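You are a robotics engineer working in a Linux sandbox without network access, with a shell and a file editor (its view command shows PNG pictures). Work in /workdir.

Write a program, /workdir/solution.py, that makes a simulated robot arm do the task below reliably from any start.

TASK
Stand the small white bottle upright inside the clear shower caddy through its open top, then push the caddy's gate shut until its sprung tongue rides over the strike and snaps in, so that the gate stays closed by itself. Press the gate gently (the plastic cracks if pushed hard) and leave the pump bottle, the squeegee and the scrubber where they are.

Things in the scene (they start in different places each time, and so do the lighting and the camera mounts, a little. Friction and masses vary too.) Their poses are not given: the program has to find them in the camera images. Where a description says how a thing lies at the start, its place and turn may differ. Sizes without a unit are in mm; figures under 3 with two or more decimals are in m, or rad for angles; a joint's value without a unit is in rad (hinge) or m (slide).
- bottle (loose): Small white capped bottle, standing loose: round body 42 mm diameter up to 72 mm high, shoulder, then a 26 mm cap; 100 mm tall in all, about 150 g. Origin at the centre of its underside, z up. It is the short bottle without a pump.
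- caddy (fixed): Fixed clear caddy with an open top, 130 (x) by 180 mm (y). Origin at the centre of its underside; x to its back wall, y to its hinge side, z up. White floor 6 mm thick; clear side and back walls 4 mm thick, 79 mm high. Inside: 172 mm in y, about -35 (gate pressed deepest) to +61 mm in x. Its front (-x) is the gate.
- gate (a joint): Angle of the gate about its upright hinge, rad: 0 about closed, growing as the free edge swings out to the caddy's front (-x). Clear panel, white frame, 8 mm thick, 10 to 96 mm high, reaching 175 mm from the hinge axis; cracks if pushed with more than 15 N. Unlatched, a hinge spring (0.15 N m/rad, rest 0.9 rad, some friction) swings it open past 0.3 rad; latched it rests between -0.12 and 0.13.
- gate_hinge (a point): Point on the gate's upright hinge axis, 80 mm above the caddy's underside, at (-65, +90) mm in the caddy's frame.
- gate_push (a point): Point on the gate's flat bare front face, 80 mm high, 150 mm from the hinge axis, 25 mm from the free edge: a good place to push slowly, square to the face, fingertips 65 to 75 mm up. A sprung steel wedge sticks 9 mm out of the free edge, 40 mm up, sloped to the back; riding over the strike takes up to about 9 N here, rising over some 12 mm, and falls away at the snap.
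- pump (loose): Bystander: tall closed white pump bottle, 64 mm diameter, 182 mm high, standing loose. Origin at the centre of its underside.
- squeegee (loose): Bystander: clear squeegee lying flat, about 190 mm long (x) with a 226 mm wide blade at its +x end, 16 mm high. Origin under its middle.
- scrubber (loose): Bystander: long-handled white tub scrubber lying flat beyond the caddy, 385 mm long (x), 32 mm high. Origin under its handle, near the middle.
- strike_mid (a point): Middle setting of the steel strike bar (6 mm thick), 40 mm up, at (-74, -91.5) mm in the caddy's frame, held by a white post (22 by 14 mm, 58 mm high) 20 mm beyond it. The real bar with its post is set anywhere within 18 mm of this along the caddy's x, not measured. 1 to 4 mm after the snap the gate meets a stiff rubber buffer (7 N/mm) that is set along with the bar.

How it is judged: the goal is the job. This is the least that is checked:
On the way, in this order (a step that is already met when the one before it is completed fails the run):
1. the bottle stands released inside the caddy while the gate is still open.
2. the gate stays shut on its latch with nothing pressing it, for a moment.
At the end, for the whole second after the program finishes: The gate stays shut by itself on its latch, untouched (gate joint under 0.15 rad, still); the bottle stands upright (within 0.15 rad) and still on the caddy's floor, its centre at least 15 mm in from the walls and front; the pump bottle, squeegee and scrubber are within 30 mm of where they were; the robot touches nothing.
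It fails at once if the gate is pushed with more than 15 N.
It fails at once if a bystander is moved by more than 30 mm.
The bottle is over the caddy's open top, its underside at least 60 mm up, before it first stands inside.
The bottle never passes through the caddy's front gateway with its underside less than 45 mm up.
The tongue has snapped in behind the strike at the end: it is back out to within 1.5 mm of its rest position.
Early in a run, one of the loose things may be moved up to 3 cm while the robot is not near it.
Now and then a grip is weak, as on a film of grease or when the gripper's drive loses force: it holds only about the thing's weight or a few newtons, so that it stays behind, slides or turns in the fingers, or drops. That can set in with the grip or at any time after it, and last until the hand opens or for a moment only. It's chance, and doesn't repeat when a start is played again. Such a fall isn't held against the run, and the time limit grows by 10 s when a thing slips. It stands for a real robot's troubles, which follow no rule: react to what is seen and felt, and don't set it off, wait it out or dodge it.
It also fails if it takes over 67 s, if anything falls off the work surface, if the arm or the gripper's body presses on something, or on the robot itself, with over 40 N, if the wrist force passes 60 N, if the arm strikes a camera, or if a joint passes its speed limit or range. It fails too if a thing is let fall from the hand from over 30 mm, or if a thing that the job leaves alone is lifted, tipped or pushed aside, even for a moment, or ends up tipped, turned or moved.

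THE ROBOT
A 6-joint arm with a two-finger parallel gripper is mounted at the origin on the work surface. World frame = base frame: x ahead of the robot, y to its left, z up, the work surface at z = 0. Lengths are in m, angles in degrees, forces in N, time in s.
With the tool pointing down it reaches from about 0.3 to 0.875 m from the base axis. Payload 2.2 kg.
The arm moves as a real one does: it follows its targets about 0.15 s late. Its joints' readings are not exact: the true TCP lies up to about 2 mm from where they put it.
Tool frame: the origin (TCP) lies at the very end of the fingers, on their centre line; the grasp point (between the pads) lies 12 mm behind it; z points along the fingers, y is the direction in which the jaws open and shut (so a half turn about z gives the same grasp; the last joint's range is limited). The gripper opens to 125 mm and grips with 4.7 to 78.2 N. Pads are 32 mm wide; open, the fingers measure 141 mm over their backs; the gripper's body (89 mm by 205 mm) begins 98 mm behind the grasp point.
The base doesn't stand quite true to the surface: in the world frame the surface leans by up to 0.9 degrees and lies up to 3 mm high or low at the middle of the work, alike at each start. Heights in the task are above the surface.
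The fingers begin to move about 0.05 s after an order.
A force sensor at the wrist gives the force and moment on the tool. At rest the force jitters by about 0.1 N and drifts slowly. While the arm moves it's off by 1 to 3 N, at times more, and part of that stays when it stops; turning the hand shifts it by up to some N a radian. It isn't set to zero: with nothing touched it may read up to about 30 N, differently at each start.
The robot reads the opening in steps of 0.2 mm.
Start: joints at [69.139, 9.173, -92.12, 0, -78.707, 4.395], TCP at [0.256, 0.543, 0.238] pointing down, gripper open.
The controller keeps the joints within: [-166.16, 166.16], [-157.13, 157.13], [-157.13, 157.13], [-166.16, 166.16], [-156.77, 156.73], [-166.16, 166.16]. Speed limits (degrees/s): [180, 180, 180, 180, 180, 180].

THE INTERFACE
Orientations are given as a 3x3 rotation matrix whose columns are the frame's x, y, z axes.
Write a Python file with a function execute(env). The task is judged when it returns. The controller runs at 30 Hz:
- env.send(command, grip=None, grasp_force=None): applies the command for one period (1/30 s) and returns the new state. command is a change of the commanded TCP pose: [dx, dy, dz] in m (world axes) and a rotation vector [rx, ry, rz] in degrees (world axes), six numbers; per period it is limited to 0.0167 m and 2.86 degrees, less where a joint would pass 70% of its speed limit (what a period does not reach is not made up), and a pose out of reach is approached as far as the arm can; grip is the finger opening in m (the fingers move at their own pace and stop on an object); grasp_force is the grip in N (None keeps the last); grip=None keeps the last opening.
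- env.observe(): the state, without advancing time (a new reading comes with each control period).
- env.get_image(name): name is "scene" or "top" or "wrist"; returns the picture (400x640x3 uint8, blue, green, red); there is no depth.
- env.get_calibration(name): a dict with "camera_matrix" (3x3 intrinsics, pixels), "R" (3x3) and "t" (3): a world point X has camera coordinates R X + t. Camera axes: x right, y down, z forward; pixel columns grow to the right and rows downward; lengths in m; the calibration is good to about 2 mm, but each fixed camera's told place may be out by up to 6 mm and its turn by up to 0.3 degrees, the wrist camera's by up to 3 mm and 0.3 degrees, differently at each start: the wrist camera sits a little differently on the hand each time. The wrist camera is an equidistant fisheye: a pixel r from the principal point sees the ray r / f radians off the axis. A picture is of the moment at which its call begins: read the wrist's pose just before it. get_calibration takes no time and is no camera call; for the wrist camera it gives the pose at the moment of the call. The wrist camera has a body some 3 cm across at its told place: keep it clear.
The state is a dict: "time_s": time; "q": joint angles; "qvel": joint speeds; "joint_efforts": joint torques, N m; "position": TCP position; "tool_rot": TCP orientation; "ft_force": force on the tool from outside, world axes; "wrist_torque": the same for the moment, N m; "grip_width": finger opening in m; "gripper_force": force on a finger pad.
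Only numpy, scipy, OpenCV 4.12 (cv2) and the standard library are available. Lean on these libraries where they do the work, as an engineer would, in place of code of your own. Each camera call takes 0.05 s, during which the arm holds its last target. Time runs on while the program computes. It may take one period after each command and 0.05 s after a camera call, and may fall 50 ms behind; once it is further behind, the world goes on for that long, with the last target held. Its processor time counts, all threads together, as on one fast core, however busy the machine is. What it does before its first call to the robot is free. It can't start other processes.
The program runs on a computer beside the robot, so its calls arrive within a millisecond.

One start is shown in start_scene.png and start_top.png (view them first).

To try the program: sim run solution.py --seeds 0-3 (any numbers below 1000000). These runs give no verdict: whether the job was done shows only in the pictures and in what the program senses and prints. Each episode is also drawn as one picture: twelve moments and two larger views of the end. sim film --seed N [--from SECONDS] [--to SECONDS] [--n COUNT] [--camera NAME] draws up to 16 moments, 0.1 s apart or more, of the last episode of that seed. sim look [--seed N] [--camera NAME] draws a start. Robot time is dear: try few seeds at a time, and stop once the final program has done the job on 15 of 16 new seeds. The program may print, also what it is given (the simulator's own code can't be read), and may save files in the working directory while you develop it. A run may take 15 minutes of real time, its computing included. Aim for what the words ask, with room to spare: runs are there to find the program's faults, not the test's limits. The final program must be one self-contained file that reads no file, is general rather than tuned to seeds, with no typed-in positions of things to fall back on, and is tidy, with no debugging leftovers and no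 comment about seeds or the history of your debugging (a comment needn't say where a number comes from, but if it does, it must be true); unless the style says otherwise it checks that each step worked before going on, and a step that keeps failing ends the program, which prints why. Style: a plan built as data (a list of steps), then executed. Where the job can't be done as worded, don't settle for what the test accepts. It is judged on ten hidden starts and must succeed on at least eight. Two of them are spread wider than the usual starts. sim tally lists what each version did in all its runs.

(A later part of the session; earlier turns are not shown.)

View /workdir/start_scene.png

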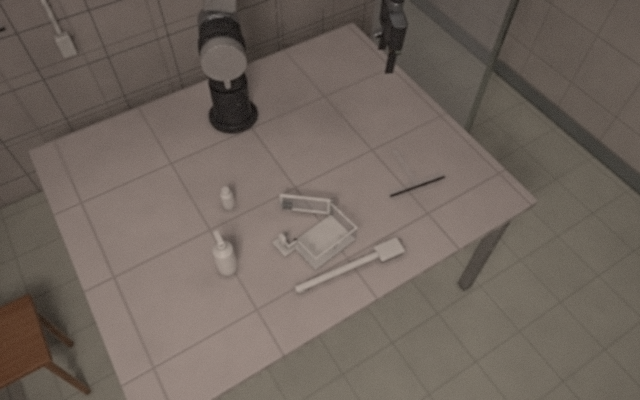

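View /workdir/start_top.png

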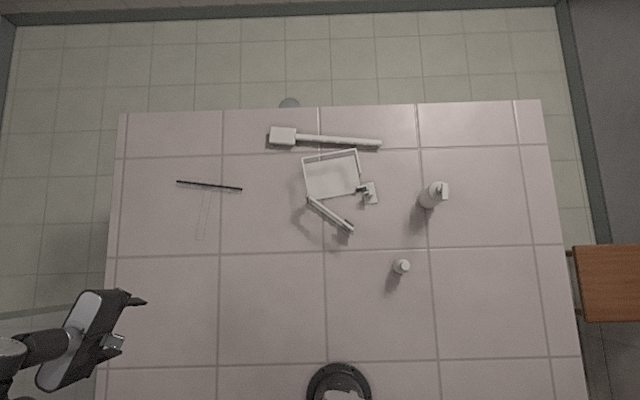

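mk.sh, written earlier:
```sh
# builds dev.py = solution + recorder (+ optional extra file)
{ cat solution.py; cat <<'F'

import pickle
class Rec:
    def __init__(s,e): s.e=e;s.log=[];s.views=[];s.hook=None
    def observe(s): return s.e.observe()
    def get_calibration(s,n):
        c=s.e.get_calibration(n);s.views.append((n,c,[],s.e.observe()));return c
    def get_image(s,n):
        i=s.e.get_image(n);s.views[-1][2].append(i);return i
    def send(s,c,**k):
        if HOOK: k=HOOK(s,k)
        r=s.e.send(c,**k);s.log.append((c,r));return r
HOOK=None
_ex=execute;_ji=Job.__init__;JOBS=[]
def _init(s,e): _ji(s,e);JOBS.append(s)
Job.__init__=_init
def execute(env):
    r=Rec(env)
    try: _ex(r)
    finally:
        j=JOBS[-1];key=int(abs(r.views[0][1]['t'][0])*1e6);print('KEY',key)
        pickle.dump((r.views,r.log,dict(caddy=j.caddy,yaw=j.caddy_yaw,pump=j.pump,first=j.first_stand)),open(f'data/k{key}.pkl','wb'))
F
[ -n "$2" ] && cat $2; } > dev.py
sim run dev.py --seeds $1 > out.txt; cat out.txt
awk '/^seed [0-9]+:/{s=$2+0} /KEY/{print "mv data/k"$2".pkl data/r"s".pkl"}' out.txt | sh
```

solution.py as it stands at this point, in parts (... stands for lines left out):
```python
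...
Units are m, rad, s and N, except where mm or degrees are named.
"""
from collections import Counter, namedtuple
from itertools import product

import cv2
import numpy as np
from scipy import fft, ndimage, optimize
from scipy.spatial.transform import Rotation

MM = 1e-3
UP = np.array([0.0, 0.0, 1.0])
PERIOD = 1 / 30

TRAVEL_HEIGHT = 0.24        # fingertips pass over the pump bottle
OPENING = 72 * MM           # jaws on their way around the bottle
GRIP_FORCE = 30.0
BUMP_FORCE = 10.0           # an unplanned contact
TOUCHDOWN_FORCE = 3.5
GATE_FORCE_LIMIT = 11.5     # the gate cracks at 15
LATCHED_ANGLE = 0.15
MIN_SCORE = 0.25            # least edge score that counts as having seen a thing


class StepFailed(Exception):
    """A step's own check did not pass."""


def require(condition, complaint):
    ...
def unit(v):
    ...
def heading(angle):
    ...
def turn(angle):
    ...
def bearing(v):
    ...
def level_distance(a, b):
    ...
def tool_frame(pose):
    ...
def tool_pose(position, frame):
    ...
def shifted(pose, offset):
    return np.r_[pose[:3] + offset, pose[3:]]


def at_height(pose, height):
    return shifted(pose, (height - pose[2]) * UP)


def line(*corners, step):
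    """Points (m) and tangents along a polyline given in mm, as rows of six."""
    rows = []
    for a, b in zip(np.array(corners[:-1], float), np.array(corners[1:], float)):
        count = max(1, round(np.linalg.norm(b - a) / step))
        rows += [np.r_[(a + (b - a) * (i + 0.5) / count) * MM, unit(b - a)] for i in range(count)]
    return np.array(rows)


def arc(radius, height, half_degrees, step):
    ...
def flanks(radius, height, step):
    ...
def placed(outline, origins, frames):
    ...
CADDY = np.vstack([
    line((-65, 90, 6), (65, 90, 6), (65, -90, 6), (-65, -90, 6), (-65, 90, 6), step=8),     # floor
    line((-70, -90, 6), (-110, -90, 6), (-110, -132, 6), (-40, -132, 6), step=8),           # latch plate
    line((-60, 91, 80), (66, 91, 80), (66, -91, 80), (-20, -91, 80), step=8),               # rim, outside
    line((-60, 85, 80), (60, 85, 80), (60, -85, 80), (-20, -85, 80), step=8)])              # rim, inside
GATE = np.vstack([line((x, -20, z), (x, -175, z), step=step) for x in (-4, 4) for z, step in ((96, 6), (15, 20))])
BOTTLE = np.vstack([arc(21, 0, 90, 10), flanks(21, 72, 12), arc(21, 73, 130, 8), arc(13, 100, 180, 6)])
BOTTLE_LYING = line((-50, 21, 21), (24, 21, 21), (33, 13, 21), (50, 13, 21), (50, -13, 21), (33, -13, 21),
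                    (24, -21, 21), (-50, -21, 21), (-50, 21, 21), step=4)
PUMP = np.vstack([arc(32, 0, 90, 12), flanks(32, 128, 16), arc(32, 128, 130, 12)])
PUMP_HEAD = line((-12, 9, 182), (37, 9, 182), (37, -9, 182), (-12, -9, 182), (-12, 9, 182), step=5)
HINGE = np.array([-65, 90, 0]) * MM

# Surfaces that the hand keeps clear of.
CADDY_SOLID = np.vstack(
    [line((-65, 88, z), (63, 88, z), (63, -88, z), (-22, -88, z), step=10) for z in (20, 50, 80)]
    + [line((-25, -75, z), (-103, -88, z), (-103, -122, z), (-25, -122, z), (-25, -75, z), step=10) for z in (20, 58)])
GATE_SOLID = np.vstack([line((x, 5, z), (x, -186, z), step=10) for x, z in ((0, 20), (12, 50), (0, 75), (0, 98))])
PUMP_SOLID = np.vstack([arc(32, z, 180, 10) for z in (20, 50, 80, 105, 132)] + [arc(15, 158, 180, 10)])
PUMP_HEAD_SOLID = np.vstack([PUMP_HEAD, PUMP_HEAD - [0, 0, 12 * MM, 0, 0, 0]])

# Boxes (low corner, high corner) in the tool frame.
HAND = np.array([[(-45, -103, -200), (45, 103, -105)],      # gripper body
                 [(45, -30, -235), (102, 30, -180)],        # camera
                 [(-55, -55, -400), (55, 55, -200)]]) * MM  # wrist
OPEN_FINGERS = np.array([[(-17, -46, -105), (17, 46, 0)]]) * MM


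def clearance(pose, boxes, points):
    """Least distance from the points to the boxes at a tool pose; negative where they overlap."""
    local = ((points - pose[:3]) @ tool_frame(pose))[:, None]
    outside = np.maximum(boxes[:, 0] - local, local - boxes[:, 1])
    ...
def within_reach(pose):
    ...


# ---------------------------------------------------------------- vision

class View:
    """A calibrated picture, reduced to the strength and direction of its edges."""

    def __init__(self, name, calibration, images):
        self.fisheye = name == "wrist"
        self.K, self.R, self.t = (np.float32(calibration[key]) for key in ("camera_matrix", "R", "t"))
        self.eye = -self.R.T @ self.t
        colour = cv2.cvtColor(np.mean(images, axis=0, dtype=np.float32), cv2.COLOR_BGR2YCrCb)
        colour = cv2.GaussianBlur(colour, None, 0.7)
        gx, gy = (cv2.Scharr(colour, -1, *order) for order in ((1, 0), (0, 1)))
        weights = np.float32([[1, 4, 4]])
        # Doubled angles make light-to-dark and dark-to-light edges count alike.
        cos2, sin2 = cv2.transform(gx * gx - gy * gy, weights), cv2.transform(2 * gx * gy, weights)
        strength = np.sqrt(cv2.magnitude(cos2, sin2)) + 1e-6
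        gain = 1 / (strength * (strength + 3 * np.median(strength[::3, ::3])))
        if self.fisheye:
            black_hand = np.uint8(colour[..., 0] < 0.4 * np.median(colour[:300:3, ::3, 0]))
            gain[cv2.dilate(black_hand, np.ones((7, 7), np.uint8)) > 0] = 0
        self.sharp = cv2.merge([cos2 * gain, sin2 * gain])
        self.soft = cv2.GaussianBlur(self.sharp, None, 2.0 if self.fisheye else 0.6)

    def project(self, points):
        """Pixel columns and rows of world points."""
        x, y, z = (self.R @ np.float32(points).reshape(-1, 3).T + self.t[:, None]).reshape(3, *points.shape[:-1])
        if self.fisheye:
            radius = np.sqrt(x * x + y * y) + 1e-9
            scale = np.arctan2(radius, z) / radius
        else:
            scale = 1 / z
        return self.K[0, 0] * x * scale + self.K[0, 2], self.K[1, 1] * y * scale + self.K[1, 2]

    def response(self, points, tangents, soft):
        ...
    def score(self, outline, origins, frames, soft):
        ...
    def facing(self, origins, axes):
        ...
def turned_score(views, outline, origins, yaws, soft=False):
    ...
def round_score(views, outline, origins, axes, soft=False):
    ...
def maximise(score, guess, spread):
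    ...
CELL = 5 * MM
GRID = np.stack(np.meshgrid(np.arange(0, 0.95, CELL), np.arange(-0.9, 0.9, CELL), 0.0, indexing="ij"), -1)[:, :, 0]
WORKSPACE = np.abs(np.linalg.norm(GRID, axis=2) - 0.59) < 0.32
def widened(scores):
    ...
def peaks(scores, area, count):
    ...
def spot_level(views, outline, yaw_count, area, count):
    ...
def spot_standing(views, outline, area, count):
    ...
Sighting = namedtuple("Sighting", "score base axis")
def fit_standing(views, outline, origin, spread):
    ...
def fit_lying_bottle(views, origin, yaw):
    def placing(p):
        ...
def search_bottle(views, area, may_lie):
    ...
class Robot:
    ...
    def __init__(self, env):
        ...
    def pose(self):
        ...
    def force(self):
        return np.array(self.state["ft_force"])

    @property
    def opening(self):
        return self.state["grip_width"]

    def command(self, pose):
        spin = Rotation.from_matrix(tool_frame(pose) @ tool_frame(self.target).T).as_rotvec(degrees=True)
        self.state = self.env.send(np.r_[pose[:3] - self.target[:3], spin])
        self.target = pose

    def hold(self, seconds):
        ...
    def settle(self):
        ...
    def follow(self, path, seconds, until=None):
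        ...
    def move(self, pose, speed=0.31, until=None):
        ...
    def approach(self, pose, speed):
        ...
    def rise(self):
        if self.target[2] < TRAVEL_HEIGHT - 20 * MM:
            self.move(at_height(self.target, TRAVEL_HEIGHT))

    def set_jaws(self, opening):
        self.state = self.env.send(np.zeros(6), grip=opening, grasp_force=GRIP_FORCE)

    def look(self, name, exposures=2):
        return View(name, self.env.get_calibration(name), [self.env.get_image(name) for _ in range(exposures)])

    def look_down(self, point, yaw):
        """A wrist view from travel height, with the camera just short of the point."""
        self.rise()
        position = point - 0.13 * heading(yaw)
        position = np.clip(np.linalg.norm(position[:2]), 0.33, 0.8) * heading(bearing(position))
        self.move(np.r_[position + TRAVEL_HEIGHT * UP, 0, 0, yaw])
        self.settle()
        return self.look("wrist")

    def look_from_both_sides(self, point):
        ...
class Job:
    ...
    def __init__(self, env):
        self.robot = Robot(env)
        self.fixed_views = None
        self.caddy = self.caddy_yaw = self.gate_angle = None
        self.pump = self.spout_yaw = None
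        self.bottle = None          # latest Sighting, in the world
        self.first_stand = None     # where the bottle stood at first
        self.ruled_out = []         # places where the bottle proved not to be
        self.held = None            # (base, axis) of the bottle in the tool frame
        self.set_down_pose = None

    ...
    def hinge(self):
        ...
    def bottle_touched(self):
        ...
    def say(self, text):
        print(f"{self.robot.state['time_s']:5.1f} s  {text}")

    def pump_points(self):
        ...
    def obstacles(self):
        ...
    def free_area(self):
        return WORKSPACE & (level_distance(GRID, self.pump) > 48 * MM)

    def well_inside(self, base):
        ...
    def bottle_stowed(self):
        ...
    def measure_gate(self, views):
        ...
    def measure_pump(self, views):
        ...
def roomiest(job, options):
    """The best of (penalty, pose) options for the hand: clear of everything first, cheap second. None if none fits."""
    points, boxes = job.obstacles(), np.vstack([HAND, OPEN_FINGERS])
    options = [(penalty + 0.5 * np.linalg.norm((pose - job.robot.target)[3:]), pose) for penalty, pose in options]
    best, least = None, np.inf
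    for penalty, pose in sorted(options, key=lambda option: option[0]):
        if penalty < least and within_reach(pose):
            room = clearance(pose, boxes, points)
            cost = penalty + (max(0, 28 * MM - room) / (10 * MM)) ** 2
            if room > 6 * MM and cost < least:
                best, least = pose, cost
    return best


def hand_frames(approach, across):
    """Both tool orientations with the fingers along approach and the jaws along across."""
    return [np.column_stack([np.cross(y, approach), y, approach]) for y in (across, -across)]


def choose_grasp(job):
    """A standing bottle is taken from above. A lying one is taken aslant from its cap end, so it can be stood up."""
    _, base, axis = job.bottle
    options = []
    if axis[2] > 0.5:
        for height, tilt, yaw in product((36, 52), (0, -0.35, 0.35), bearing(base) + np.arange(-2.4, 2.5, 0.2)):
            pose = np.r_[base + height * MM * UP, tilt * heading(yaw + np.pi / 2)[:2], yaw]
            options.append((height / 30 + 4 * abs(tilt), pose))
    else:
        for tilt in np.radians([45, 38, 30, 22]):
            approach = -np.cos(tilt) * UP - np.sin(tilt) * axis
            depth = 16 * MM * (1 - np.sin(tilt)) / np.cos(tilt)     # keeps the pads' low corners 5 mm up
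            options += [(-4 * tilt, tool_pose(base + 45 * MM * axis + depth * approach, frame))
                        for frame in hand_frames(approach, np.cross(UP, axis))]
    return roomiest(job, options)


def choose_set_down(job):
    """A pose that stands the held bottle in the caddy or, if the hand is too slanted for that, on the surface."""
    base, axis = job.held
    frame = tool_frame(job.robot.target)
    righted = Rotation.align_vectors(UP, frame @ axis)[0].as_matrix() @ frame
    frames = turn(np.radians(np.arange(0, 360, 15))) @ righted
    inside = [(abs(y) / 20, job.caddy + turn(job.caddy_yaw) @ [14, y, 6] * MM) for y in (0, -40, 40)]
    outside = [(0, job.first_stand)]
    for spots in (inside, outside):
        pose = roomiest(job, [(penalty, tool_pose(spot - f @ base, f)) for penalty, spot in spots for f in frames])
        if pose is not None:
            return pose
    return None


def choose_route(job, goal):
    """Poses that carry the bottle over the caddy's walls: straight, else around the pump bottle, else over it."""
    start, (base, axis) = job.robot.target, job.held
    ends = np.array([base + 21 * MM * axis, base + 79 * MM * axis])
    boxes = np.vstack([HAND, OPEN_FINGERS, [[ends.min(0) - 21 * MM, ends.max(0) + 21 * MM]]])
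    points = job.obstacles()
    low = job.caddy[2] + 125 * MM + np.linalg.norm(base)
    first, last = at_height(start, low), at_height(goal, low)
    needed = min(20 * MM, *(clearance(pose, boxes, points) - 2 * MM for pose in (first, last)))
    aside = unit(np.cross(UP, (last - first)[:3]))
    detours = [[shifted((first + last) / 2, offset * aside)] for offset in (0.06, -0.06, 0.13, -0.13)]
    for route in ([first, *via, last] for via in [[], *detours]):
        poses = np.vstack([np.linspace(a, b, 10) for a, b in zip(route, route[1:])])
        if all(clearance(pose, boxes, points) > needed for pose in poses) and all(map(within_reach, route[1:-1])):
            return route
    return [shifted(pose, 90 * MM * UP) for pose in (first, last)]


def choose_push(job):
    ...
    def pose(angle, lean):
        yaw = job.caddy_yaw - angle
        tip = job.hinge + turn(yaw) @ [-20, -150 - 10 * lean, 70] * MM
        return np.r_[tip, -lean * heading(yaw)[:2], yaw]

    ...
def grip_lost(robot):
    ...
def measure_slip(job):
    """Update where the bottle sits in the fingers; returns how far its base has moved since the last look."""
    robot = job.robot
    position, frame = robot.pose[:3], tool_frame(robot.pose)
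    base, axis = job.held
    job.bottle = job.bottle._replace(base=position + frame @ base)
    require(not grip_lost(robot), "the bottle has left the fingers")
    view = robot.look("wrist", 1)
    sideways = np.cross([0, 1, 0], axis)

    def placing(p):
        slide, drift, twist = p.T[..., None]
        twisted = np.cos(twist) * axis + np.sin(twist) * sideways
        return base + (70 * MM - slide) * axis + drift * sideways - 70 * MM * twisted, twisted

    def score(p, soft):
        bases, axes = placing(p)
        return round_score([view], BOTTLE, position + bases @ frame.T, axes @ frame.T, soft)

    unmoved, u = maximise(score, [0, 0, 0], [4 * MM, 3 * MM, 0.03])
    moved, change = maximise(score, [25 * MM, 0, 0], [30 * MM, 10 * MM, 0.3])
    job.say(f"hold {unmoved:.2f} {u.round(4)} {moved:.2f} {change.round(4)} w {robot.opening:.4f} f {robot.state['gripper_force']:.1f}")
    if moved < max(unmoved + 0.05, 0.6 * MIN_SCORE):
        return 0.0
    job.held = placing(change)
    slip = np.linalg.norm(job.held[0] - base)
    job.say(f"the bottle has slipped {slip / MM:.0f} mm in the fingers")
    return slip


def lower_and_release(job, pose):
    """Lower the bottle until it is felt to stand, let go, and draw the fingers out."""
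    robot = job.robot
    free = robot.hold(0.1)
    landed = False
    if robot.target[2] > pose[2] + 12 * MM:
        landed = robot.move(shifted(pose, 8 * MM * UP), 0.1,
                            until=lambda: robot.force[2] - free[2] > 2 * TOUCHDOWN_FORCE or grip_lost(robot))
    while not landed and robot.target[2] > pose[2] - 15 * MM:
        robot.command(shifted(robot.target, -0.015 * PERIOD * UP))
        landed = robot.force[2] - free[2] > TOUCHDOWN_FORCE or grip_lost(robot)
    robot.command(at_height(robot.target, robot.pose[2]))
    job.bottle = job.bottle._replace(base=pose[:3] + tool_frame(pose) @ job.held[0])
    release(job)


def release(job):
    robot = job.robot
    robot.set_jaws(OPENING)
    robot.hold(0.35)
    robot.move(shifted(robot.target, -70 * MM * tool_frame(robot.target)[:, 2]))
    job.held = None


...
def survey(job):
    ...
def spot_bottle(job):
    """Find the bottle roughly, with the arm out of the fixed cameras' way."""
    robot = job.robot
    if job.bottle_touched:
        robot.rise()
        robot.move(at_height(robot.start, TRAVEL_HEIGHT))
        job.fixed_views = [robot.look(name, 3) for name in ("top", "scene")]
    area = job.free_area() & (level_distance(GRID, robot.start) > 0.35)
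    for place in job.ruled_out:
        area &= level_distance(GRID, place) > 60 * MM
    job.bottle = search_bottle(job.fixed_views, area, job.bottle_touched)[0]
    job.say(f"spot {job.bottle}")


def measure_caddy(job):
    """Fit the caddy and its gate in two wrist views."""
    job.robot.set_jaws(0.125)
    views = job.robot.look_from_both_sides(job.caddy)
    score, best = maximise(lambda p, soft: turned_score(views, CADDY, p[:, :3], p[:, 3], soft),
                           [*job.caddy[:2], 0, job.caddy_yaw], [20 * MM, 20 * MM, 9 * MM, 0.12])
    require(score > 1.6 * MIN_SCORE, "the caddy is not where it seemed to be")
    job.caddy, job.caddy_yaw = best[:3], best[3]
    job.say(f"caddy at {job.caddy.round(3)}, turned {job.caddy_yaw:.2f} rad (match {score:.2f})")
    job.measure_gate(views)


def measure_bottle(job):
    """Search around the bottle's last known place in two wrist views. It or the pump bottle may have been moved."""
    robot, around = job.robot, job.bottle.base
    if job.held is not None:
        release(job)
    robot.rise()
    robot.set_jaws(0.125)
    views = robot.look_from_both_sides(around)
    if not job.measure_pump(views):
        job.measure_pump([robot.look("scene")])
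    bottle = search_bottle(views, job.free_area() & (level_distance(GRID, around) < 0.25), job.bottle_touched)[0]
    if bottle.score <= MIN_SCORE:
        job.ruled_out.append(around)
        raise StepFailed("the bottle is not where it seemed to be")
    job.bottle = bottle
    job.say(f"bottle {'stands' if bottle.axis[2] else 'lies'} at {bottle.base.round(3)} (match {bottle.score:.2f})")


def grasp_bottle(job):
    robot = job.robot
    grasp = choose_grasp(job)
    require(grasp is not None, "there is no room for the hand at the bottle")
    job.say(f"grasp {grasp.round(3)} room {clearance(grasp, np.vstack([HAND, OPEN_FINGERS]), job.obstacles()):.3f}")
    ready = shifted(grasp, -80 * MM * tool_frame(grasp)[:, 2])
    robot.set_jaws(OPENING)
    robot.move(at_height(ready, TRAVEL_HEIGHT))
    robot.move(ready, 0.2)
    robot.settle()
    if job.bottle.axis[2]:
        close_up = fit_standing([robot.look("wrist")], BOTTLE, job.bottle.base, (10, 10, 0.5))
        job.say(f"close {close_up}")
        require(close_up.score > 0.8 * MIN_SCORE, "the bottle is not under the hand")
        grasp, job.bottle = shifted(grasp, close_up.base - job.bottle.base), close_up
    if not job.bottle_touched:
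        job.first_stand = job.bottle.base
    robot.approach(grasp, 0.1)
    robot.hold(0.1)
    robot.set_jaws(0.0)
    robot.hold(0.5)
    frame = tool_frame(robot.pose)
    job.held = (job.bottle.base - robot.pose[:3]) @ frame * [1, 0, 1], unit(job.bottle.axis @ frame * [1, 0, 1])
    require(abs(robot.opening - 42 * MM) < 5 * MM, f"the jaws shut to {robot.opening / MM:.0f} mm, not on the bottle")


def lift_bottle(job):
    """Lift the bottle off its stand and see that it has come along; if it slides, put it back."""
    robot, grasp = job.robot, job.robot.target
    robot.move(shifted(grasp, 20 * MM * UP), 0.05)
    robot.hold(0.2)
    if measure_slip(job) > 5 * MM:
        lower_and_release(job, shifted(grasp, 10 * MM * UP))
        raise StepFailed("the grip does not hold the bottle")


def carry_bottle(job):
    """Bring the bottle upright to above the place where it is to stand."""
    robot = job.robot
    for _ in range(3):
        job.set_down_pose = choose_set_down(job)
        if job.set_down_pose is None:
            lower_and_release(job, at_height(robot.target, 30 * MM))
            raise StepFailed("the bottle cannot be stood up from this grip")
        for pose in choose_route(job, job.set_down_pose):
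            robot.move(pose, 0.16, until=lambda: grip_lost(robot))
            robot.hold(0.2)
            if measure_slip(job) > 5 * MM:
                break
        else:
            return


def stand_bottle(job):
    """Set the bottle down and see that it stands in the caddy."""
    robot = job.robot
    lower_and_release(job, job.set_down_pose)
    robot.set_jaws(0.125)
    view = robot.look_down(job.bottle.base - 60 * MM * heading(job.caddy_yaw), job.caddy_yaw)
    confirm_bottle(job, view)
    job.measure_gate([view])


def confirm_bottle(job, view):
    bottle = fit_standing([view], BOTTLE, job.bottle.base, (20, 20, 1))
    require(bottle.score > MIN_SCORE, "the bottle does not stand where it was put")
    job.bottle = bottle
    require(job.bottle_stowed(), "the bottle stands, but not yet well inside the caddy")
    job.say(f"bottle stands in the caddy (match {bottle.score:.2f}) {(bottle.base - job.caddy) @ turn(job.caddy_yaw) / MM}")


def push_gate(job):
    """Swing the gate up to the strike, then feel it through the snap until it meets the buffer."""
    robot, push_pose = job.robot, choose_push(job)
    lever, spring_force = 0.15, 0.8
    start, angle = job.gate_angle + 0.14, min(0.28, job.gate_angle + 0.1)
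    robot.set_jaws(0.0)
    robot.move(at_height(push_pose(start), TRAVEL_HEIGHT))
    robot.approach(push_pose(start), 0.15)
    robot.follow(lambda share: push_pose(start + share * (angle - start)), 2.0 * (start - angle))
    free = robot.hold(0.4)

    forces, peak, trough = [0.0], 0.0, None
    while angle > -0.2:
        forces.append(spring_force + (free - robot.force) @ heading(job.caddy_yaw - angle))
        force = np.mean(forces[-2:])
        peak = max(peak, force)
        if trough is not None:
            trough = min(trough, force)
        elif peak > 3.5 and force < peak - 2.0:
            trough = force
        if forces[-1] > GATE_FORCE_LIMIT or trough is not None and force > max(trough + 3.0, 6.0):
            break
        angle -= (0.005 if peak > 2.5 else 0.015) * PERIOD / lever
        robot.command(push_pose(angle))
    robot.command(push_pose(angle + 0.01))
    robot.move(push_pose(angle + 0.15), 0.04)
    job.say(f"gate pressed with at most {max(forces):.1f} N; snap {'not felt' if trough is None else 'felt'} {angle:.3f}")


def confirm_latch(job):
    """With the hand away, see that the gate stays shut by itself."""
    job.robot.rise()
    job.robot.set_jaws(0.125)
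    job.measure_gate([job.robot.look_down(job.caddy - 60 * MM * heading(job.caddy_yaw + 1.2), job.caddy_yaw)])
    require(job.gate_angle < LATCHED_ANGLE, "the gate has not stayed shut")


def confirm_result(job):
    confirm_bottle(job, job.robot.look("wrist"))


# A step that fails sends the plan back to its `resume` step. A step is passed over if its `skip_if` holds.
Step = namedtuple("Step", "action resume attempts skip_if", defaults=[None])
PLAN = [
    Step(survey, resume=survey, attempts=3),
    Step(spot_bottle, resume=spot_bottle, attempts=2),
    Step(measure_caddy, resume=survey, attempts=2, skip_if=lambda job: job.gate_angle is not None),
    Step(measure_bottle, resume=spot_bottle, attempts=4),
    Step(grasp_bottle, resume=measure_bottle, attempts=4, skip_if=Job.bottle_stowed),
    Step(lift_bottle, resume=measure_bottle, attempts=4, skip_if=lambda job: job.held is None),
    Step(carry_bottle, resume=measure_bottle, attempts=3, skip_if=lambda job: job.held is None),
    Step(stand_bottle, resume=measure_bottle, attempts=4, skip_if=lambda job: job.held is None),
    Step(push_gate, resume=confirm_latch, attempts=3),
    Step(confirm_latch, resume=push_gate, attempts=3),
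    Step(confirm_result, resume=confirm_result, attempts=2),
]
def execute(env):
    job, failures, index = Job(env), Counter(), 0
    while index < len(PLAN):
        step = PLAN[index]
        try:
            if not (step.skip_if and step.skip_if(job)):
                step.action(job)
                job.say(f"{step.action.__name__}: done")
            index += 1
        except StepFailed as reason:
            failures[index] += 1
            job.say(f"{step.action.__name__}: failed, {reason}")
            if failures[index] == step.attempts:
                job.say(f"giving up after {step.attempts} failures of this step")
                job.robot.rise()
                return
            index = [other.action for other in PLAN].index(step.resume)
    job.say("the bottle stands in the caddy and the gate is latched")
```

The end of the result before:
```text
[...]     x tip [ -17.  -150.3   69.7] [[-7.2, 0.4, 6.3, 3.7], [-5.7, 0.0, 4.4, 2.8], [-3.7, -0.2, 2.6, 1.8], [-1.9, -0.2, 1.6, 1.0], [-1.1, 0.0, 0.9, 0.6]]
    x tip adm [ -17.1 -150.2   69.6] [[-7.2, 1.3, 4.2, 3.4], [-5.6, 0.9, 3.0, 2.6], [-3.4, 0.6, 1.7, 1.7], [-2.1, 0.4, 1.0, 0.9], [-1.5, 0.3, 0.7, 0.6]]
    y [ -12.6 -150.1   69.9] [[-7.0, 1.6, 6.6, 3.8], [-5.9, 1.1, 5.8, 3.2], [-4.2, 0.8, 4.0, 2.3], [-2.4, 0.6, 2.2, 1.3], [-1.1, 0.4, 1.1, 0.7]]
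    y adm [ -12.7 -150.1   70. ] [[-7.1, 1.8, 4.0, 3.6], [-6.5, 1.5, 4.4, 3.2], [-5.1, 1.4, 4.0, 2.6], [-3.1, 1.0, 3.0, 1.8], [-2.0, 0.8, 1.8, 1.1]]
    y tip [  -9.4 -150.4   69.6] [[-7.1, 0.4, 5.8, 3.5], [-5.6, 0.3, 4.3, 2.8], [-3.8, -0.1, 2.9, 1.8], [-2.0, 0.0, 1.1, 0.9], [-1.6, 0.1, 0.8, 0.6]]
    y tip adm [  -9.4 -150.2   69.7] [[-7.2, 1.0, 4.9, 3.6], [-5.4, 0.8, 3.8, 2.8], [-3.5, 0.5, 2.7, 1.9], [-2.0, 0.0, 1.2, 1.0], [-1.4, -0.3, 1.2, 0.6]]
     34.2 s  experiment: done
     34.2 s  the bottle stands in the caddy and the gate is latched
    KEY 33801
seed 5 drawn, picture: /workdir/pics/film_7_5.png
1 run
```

```bash
cd /workdir; cat > ed.py <<'E'
import re
s=open('solution.py').read()
def rep(a,b):
    global s
    assert s.count(a)==1,(s.count(a),a); s=s.replace(a,b)
def fn(name,new):
    global s
    m=re.search(r'^def %s\(.*?\n\n\n'%name,s,re.S|re.M); s=s[:m.start()]+(new.strip('\n')+'\n\n\n' if new else '')+s[m.end():]
def save(): open('solution.py','w').write(s)
E
cat > e1.py <<'E'
from ed import *
rep("GRIP_FORCE = 30.0","CARRY_HEIGHT = 0.135        # the bottle's underside passes over the caddy's walls even after sliding a little\nGRIP_FORCE = 16.0")
rep("MIN_SCORE = 0.25 ","SLIP_TOLERANCE = 6 * MM\nMIN_SCORE = 0.25 ")
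rep("BOTTLE_LYING = line(","BOTTLE_HELD = np.vstack([arc(21, 0, 80, 3), arc(21, 73, 50, 5), arc(13, 100, 180, 4)])\nBOTTLE_LYING = line(")
rep("""HAND = np.array([[(-45, -103, -200), (45, 103, -105)],      # gripper body
                 [(45, -30, -235), (102, 30, -180)],        # camera
                 [(-55, -55, -400), (55, 55, -200)]]) * MM  # wrist""",
"""HAND = np.array([[(-45, -103, -200), (45, 103, -105)],          # gripper body
                 [(45, -30, -235), (102, 30, -180)],            # camera
                 [(-55, -55, -330), (55, 55, -200)],            # flange
                 [(-115, -115, -460), (115, 115, -330)]]) * MM  # wrist joint""")
rep("def __init__(self, name, calibration, images):","def __init__(self, name, calibration, images, mask_hand):")
rep("        if self.fisheye:\n            black_hand","        if self.fisheye and mask_hand:\n            black_hand")
rep('''    def look(self, name, exposures=2):
        return View(name, self.env.get_calibration(name), [self.env.get_image(name) for _ in range(exposures)])
''','''    def look(self, name, exposures=2, mask_hand=True):
        calibration = self.env.get_calibration(name)
        return View(name, calibration, [self.env.get_image(name) for _ in range(exposures)], mask_hand)
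''')
rep('''with the camera just short of the point."""
        self.rise()
        position = point - 0.13 * heading(yaw)''','''with the camera over the point and the fingers spread out of the way."""
        self.rise()
        self.set_jaws(0.125)
        position = point - 0.07 * heading(yaw)''')
rep("        self.set_down_pose = None\n","        self.route = self.set_down_pose = None\n")
rep("self.robot.state['time_s']","self.robot.env.observe()['time_s']")
rep("            room = clearance(pose, boxes, points)\n","            room = min(clearance(p, boxes, points) for p in (pose, drawn_back(pose)))\n")
rep('''def line(*corners''','''def drawn_back(pose):
    """The pose from which the fingers slide over the bottle."""
    return shifted(pose, -80 * MM * tool_frame(pose)[:, 2])


def line(*corners''')
rep("ready = shifted(grasp, -80 * MM * tool_frame(grasp)[:, 2])","ready = drawn_back(grasp)")
rep("shifted(robot.target, -70 * MM * tool_frame(robot.target)[:, 2])","drawn_back(robot.target)")
rep("job.caddy[2] + 125 * MM +","job.caddy[2] + CARRY_HEIGHT +")
rep('robot.look("wrist", 1)','robot.look("wrist", 1, mask_hand=False)')
rep("round_score([view], BOTTLE, position","round_score([view], BOTTLE_HELD, position")
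rep("max(unmoved + 0.05, 0.6 * MIN_SCORE)","max(unmoved + 0.08, MIN_SCORE)")
fn("lower_and_release",'''
def lower(robot, pose, speed):
    """Bring the bottle down to a pose, or to just above wherever it lands sooner."""
    free = robot.force
    if robot.move(pose, speed, until=lambda: robot.force[2] - free[2] > 2 * TOUCHDOWN_FORCE or grip_lost(robot)):
        robot.move(shifted(robot.target, 4 * MM * UP))
    return robot.hold(0.25)


def land_and_release(job, pose):
    """Lower the bottle until it is felt to stand, which is expected at the given pose, and let go."""
    robot = job.robot
    free = lower(robot, at_height(pose, min(pose[2] + 7 * MM, robot.target[2])), 0.08)
    while robot.force[2] - free[2] < TOUCHDOWN_FORCE and robot.target[2] > pose[2] - 15 * MM and not grip_lost(robot):
        robot.command(shifted(robot.target, -0.012 * PERIOD * UP))
    robot.command(at_height(robot.target, robot.pose[2]))
    job.bottle = job.bottle._replace(base=pose[:3] + tool_frame(pose) @ job.held[0])
    release(job)
''')
fn("lift_bottle",'''
def lift_bottle(job):
    """Lift the bottle to carrying height and see that it comes along; if it slides, put it back."""
    robot, grasp = job.robot, job.robot.target
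    job.set_down_pose = choose_set_down(job)
    require(job.set_down_pose is not None, "the bottle cannot be stood up from this grip")
    top, *job.route = choose_route(job, job.set_down_pose)
    for pose in (shifted(grasp, 20 * MM * UP), top):
        robot.move(pose, 0.12, until=lambda: grip_lost(robot))
        robot.hold(0.2)
        slip = measure_slip(job)
        if np.linalg.norm(slip) > SLIP_TOLERANCE:
            land_and_release(job, shifted(grasp, -slip[2] * UP))
            raise StepFailed("the grip does not hold the bottle")
''')
fn("carry_bottle",'''
def carry_bottle(job):
    """Bring the bottle upright to just above the place where it is to stand, allowing for any slip on the way."""
    robot = job.robot
    while job.route:
        opening = robot.opening
        if not robot.move(job.route[0], 0.15, until=lambda: robot.opening < opening - 5 * MM):
            job.route.pop(0)
        robot.hold(0.2)
        allow_for_slip(job)
    lower(robot, shifted(job.set_down_pose, 30 * MM * UP), 0.1)
    allow_for_slip(job)
''')
rep('''def lower(robot''','''def allow_for_slip(job):
    """Raise the rest of the route and choose the set-down pose anew if the bottle has slipped."""
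    slip = measure_slip(job)
    if np.linalg.norm(slip) > SLIP_TOLERANCE:
        job.route = [shifted(pose, -slip[2] * UP) for pose in job.route]
        job.set_down_pose = shifted(job.set_down_pose, -slip)


def lower(robot''')
fn("allow_for_slip",'''
def allow_for_slip(job):
    """Raise the rest of the route by any slip, and correct the set-down pose to stand the bottle on the same spot."""
    frame = tool_frame(job.set_down_pose)
    spot = job.set_down_pose[:3] + frame @ job.held[0]
    slip = measure_slip(job)
    job.route = [shifted(pose, -slip[2] * UP) for pose in job.route]
    base, axis = job.held
    frame = righted(frame, axis)
    job.set_down_pose = tool_pose(spot - frame @ base, frame)
''')
rep('''    frame = tool_frame(job.robot.target)
    righted = Rotation.align_vectors(UP, frame @ axis)[0].as_matrix() @ frame
    frames = turn(np.radians(np.arange(0, 360, 15))) @ righted
''','''    frames = turn(np.radians(np.arange(0, 360, 10))) @ righted(tool_frame(job.robot.target), axis)
''')
rep('''def choose_grasp''','''def righted(frame, axis):
    """The nearest tool orientation in which an axis fixed in the tool points up."""
    return Rotation.align_vectors(UP, frame @ axis)[0].as_matrix() @ frame


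def choose_grasp''')
rep("returns how far its base has moved since the last look","returns how its base has shifted in them, in world axes")
rep('''        return 0.0
    job.held = placing(change)
    slip = np.linalg.norm(job.held[0] - base)
    job.say(f"the bottle has slipped {slip / MM:.0f} mm in the fingers")''','''        return np.zeros(3)
    job.held = placing(change)
    slip = frame @ (job.held[0] - base)
    job.say(f"the bottle has slipped {np.linalg.norm(slip) / MM:.0f} mm in the fingers")''')
rep('''    lower_and_release(job, job.set_down_pose)
    robot.set_jaws(0.125)
    view = robot.look_down(job.bottle.base - 60 * MM * heading(job.caddy_yaw), job.caddy_yaw)
''','''    land_and_release(job, job.set_down_pose)
    view = robot.look_down(job.bottle.base - 0.1 * heading(job.caddy_yaw - 0.7), job.caddy_yaw)
''')
rep('''    job.robot.rise()
    job.robot.set_jaws(0.125)
    job.measure_gate([job.robot.look_down(job.caddy - 60 * MM * heading(job.caddy_yaw + 1.2), job.caddy_yaw)])''','''    job.measure_gate([job.robot.look_down(job.caddy - 0.1 * heading(job.caddy_yaw + 0.8), job.caddy_yaw)])''')
rep("    job.robot.set_jaws(0.125)\n","")
rep("    robot.rise()\n    robot.set_jaws(0.125)\n","")
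fn("push_gate",'''
def push_gate(job):
    """Swing the gate up to the strike, then feel it through the snap until it just meets the buffer."""
    robot, push_pose = job.robot, choose_push(job)
    start, angle = job.gate_angle + 0.14, min(0.28, job.gate_angle + 0.1)
    robot.set_jaws(0.0)
    robot.move(at_height(push_pose(start), TRAVEL_HEIGHT))
    robot.hold(0.15)
    robot.approach(push_pose(start), 0.15)
    blocked = robot.follow(lambda share: push_pose(start + share * (angle - start)), 3.0 * (start - angle),
                           until=lambda: robot.finger_load > 6.0)
    if blocked:
        robot.move(push_pose(start), 0.08)
        robot.rise()
        raise StepFailed("something is in the gate's way")

    free = robot.hold(0.3)
    peak, trough, give = 0.0, np.inf, 0.0
    while angle > -0.2:
        load, wrist = robot.finger_load, robot.force - free
        peak = max(peak, load)
        if peak > 3.0 and load < 0.6 * peak:
            trough = min(trough, load)
        on_buffer = load > max(trough + 3.0, 4.5)
        if on_buffer or load > GATE_FORCE_LIMIT or np.linalg.norm(wrist) > GATE_FORCE_LIMIT + 1.0:
            break
        angle -= (0.004 if peak > 2.2 else 0.012) * PERIOD / PUSH_RADIUS
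        give += 0.8 * MM * np.clip(wrist[2], -load, load) * PERIOD * (load > 2.2)   # eases friction on the face
        robot.command(shifted(push_pose(angle), give * UP))
    robot.command(push_pose(angle + 0.01))
    robot.move(push_pose(angle + 0.15), 0.04)
    job.say(f"gate pressed with at most {peak:.1f} N, snap {'felt' if trough < np.inf else 'not felt'}")
''')
rep("LATCHED_ANGLE = 0.15\n","PUSH_RADIUS = 0.15          # from the hinge axis\nLATCHED_ANGLE = 0.15\n")
rep("turn(yaw) @ [-20, -150 - 10 * lean, 70] * MM","turn(yaw) @ [-20 * MM, -PUSH_RADIUS - 10 * MM * lean, 70 * MM]")
rep('''    def command(self''','''    @property
    def finger_load(self):
        """Force with which the shut fingers press on something; each of the two pads reports half."""
        return 2 * self.state["gripper_force"]

    def command(self''')
rep('''    for place in job.ruled_out:
        area &= level_distance(GRID, place) > 60 * MM
''','''    for place in job.ruled_out:
        area &= level_distance(GRID, place) > 60 * MM
''')
rep('''        return WORKSPACE & (level_distance(GRID, self.pump) > 48 * MM)
''','''        """The cells of GRID where there is room for the bottle."""
        room = spatial.KDTree(self.obstacles()[:, :2]).query(GRID[..., :2], distance_upper_bound=20 * MM)[0]
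        return WORKSPACE & (room > 12 * MM) & (level_distance(GRID, self.pump) > 48 * MM)
''')
rep("ndimage, optimize\n","ndimage, optimize, spatial\n")
rep('''    Step(spot_bottle, resume=spot_bottle, attempts=2),
    Step(measure_caddy, resume=survey, attempts=2, skip_if=lambda job: job.gate_angle is not None),
''','''    Step(measure_caddy, resume=survey, attempts=2),
    Step(spot_bottle, resume=spot_bottle, attempts=2),
''')
rep('''    bottle = search_bottle(views, job.free_area() & (level_distance(GRID, around) < 0.25), job.bottle_touched)[0]
''','''    bottle, *others = search_bottle(views, job.free_area() & (level_distance(GRID, around) < 0.25), job.bottle_touched)
    job.say(f"others {[(round(float(o.score), 2), o.base.round(3).tolist(), o.axis.round(2).tolist()) for o in others[:3]]}")
''')
rep('''    job.bottle = search_bottle(job.fixed_views, area, job.bottle_touched)[0]
    job.say(f"spot {job.bottle}")''','''    job.bottle, *others = search_bottle(job.fixed_views, area, job.bottle_touched)
    job.say(f"spot {job.bottle.score:.2f} {job.bottle.base.round(3)} next {others[0].score:.2f} {others[0].base.round(3)}")''')
rep('job.say(f"close {close_up}")','job.say(f"close {close_up.score:.2f} {((close_up.base - job.bottle.base) / MM).round(1)}")')
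rep('''                job.say(f"{step.action.__name__}: done")\n''','')
save()
E
python3 e1.py && bash mk.sh 3,6,9,12
```

```text
seed 3: ran (30.98 s, 0.78 s of it while the program computed)
  peaks (forces smoothed over 0.04 s; joint_speed as a share of its limit): {'wrist_N': 8.1, 'joint_speed': 0.48}
  printed:
      0.8 s  pump [ 0.427 -0.171 -0.004] 0.50 1.7802358370342162
      4.2 s  caddy at [ 0.636 -0.035  0.002], turned 0.02 rad (match 0.72)
      4.2 s  gate at 1.060 rad (match 0.52)
      4.4 s  spot 0.41 [ 0.646 -0.194 -0.002] next 0.22 [0.027 0.807 0.011]
      6.4 s  pump [ 0.431 -0.185 -0.003] 0.46 5.654866776461628
      6.5 s  others [(0.24, [0.63, -0.252, -0.011], [0.0, 0.0, 1.0]), (0.23, [0.684, -0.102, -0.006], [0.0, 0.0, 1.0])]
      6.5 s  bottle stands at [ 0.666 -0.199 -0.   ] (match 0.60)
      6.5 s  grasp [ 0.666 -0.199  0.036  0.     0.    -0.29 ] room 0.028
      8.2 s  close 0.64 [-0.3 -0.2 -0.2]
     10.1 s  hold 0.61 [ 0.0049 -0.0004  0.0024] 0.61 [ 0.0058 -0.0003  0.0089] w 0.0414 f 16.0
     11.3 s  hold 0.68 [ 0.0048 -0.0006  0.0052] 0.68 [0.0068 0.0003 0.0088] w 0.0414 f 16.0
     12.7 s  hold 0.68 [ 0.0048 -0.0004  0.0078] 0.69 [0.0065 0.     0.0106] w 0.0414 f 16.0
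     14.0 s  hold 0.69 [ 0.0048 -0.0005  0.001 ] 0.70 [0.0067 0.0002 0.0044] w 0.0414 f 16.0
     17.4 s  bottle stands in the caddy (match 0.55) [16.24442323  0.8006542   4.94552361]
     17.4 s  gate at 1.056 rad (match 0.71)
     28.2 s  gate pressed with at most 6.8 N, snap felt
     29.6 s  gate at 0.084 rad (match 0.78)
     29.7 s  bottle stands in the caddy (match 0.57) [15.45589829  0.87853285  3.88700206]
     29.7 s  the bottle stands in the caddy and the gate is latched
    KEY 26051
seed 6: ran (35.28 s, 0.57 s of it while the program computed)
  peaks (forces smoothed over 0.04 s; joint_speed as a share of its limit): {'wrist_N': 7.51, 'joint_speed': 0.45}
  printed:
      0.6 s  pump [ 0.405 -0.16  -0.006] 0.43 3.717551306747922
      3.8 s  caddy at [0.613 0.033 0.003], turned -0.08 rad (match 0.59)
      3.8 s  gate at 0.992 rad (match 0.46)
      4.0 s  spot 0.39 [ 0.58  -0.341 -0.002] next 0.29 [ 0.622 -0.352 -0.008]
      6.2 s  pump [ 0.411 -0.173 -0.005] 0.31 5.8643062867009474
      6.3 s  others [(0.18, [0.516, -0.208, 0.01], [0.0, 0.0, 1.0]), (0.15, [0.589, -0.271, 0.011], [0.0, 0.0, 1.0])]
      6.3 s  bottle stands at [ 0.602 -0.344 -0.001] (match 0.49)
      6.3 s  grasp [ 0.602 -0.344  0.035  0.     0.    -0.519] room 0.168
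      7.9 s  close 0.45 [ 1.   1.1 -0.4]
      9.9 s  hold 0.38 [0.0041 0.0033 0.0126] 0.45 [0.0061 0.0019 0.0793] w 0.0414 f 16.0
     11.1 s  hold 0.53 [0.0024 0.0019 0.0041] 0.53 [0.0044 0.003  0.0115] w 0.0414 f 16.0
     13.9 s  hold 0.56 [0.0001 0.0012 0.0023] 0.56 [0.0035 0.0029 0.0143] w 0.0414 f 16.0
     15.2 s  hold 0.37 [0.0032 0.0027 0.0105] 0.39 [0.0049 0.0036 0.0162] w 0.0414 f 16.0
     18.9 s  bottle stands in the caddy (match 0.54) [13.58135847  0.36089531  5.72444417]
     18.9 s  gate at 0.992 rad (match 0.65)
     32.4 s  gate pressed with at most 7.7 N, snap felt
     33.9 s  gate at -0.100 rad (match 0.74)
     34.0 s  bottle stands in the caddy (match 0.54) [11.98376943 -0.78075721  6.24212791]
     34.0 s  the bottle stands in the caddy and the gate is latched
    KEY 19042
seed 9: ran (35.41 s, 0.69 s of it while the program computed)
  peaks (forces smoothed over 0.04 s; joint_speed as a share of its limit): {'wrist_N': 7.54, 'joint_speed': 0.45}
  printed:
      0.6 s  pump [ 0.492 -0.203 -0.006] 0.41 3.717551306747922
      3.7 s  caddy at [0.635 0.087 0.003], turned 0.11 rad (match 0.63)
      3.7 s  gate at 1.056 rad (match 0.51)
      4.0 s  spot 0.38 [ 0.487 -0.346  0.003] next 0.24 [0.455 0.029 0.002]
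      6.3 s  pump [ 0.491 -0.23  -0.004] 0.52 3.6651914291880923
      6.5 s  others [(0.16, [0.45, -0.314, -0.007], [0.0, 0.0, 1.0]), (0.14, [0.392, -0.295, 0.009], [0.0, 0.0, 1.0])]
      6.5 s  bottle stands at [ 0.503 -0.346 -0.   ] (match 0.56)
      6.5 s  grasp [ 0.503 -0.346  0.036  0.     0.    -1.002] room 0.031
      8.1 s  close 0.57 [ 1.4  0.3 -0.4]
     10.0 s  hold 0.39 [0.0046 0.0037 0.0018] 0.45 [0.0119 0.0073 0.0263] w 0.0416 f 16.0
     11.3 s  hold 0.34 [0.0031 0.0018 0.036 ] 0.40 [0.0044 0.0037 0.001 ] w 0.0416 f 16.0
     13.1 s  hold 0.60 [0.0048 0.0031 0.0025] 0.60 [0.0066 0.0038 0.0045] w 0.0416 f 16.0
     15.0 s  hold 0.47 [ 0.0045  0.0026 -0.0087] 0.47 [ 0.0043  0.0026 -0.0138] w 0.0416 f 16.0
     16.3 s  hold 0.40 [ 0.0037  0.0023 -0.0154] 0.40 [ 0.0038  0.0024 -0.0176] w 0.0416 f 16.0
     19.8 s  bottle stands in the caddy (match 0.52) [11.06773693  0.46983411  6.6765822 ]
     19.8 s  gate at 1.052 rad (match 0.73)
     32.6 s  gate pressed with at most 7.4 N, snap felt
     34.0 s  gate at -0.044 rad (match 0.71)
     34.1 s  bottle stands in the caddy (match 0.57) [11.06450596 -0.9026295   6.72232044]
     34.1 s  the bottle stands in the caddy and the gate is latched
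    KEY 44236
seed 12: ran (30.88 s, 0.52 s of it while the program computed)
  peaks (forces smoothed over 0.04 s; joint_speed as a share of its limit): {'wrist_N': 7.3, 'joint_speed': 0.4}
  printed:
      0.5 s  pump [ 0.435 -0.2   -0.006] 0.42 1.3089969389957472
      3.9 s  caddy at [0.68  0.012 0.003], turned -0.17 rad (match 0.76)
      3.9 s  gate at 0.684 rad (match 0.64)
      4.1 s  spot 0.43 [ 0.541 -0.244 -0.011] next 0.24 [ 0.354 -0.216 -0.011]
      6.1 s  pump [ 0.438 -0.226 -0.002] 0.62 3.2986722862692828
      6.2 s  others [(0.25, [0.567, -0.132, 0.011], [0.0, 0.0, 1.0]), (0.19, [0.614, -0.169, 0.005], [0.0, 0.0, 1.0])]
      6.2 s  bottle stands at [ 0.528 -0.235 -0.   ] (match 0.60)
      6.2 s  grasp [ 0.528 -0.235  0.052  0.     0.    -0.419] room 0.028
      7.8 s  close 0.59 [-1.3  1.  -0.2]
      9.7 s  hold 0.65 [ 0.005   0.0009 -0.0072] 0.67 [0.0074 0.0019 0.002 ] w 0.0416 f 16.0
     11.0 s  hold 0.65 [0.0038 0.0005 0.0027] 0.65 [0.0038 0.0005 0.0012] w 0.0416 f 16.0
     13.2 s  hold 0.63 [ 0.0044  0.0009 -0.0018] 0.63 [ 0.0043  0.0009 -0.0011] w 0.0416 f 16.0
     14.6 s  hold 0.56 [0.004  0.0005 0.0025] 0.55 [0.0033 0.0003 0.0013] w 0.0416 f 16.0
     18.1 s  bottle stands in the caddy (match 0.61) [15.0754096   0.20883724  4.98411283]
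     18.1 s  gate at 0.680 rad (match 0.78)
     28.1 s  gate pressed with at most 7.3 N, snap felt
     29.5 s  gate at 0.040 rad (match 0.81)
     29.6 s  bottle stands in the caddy (match 0.60) [14.88472775  0.26293801  3.94099544]
     29.6 s  the bottle stands in the caddy and the gate is latched
    KEY 47664
seed 3 drawn, picture: /workdir/pics/film_11_3.png
seed 6 drawn, picture: /workdir/pics/film_11_6.png
seed 9 drawn, picture: /workdir/pics/film_11_9.png
seed 12 drawn, picture: /workdir/pics/film_11_12.png
4 run
```

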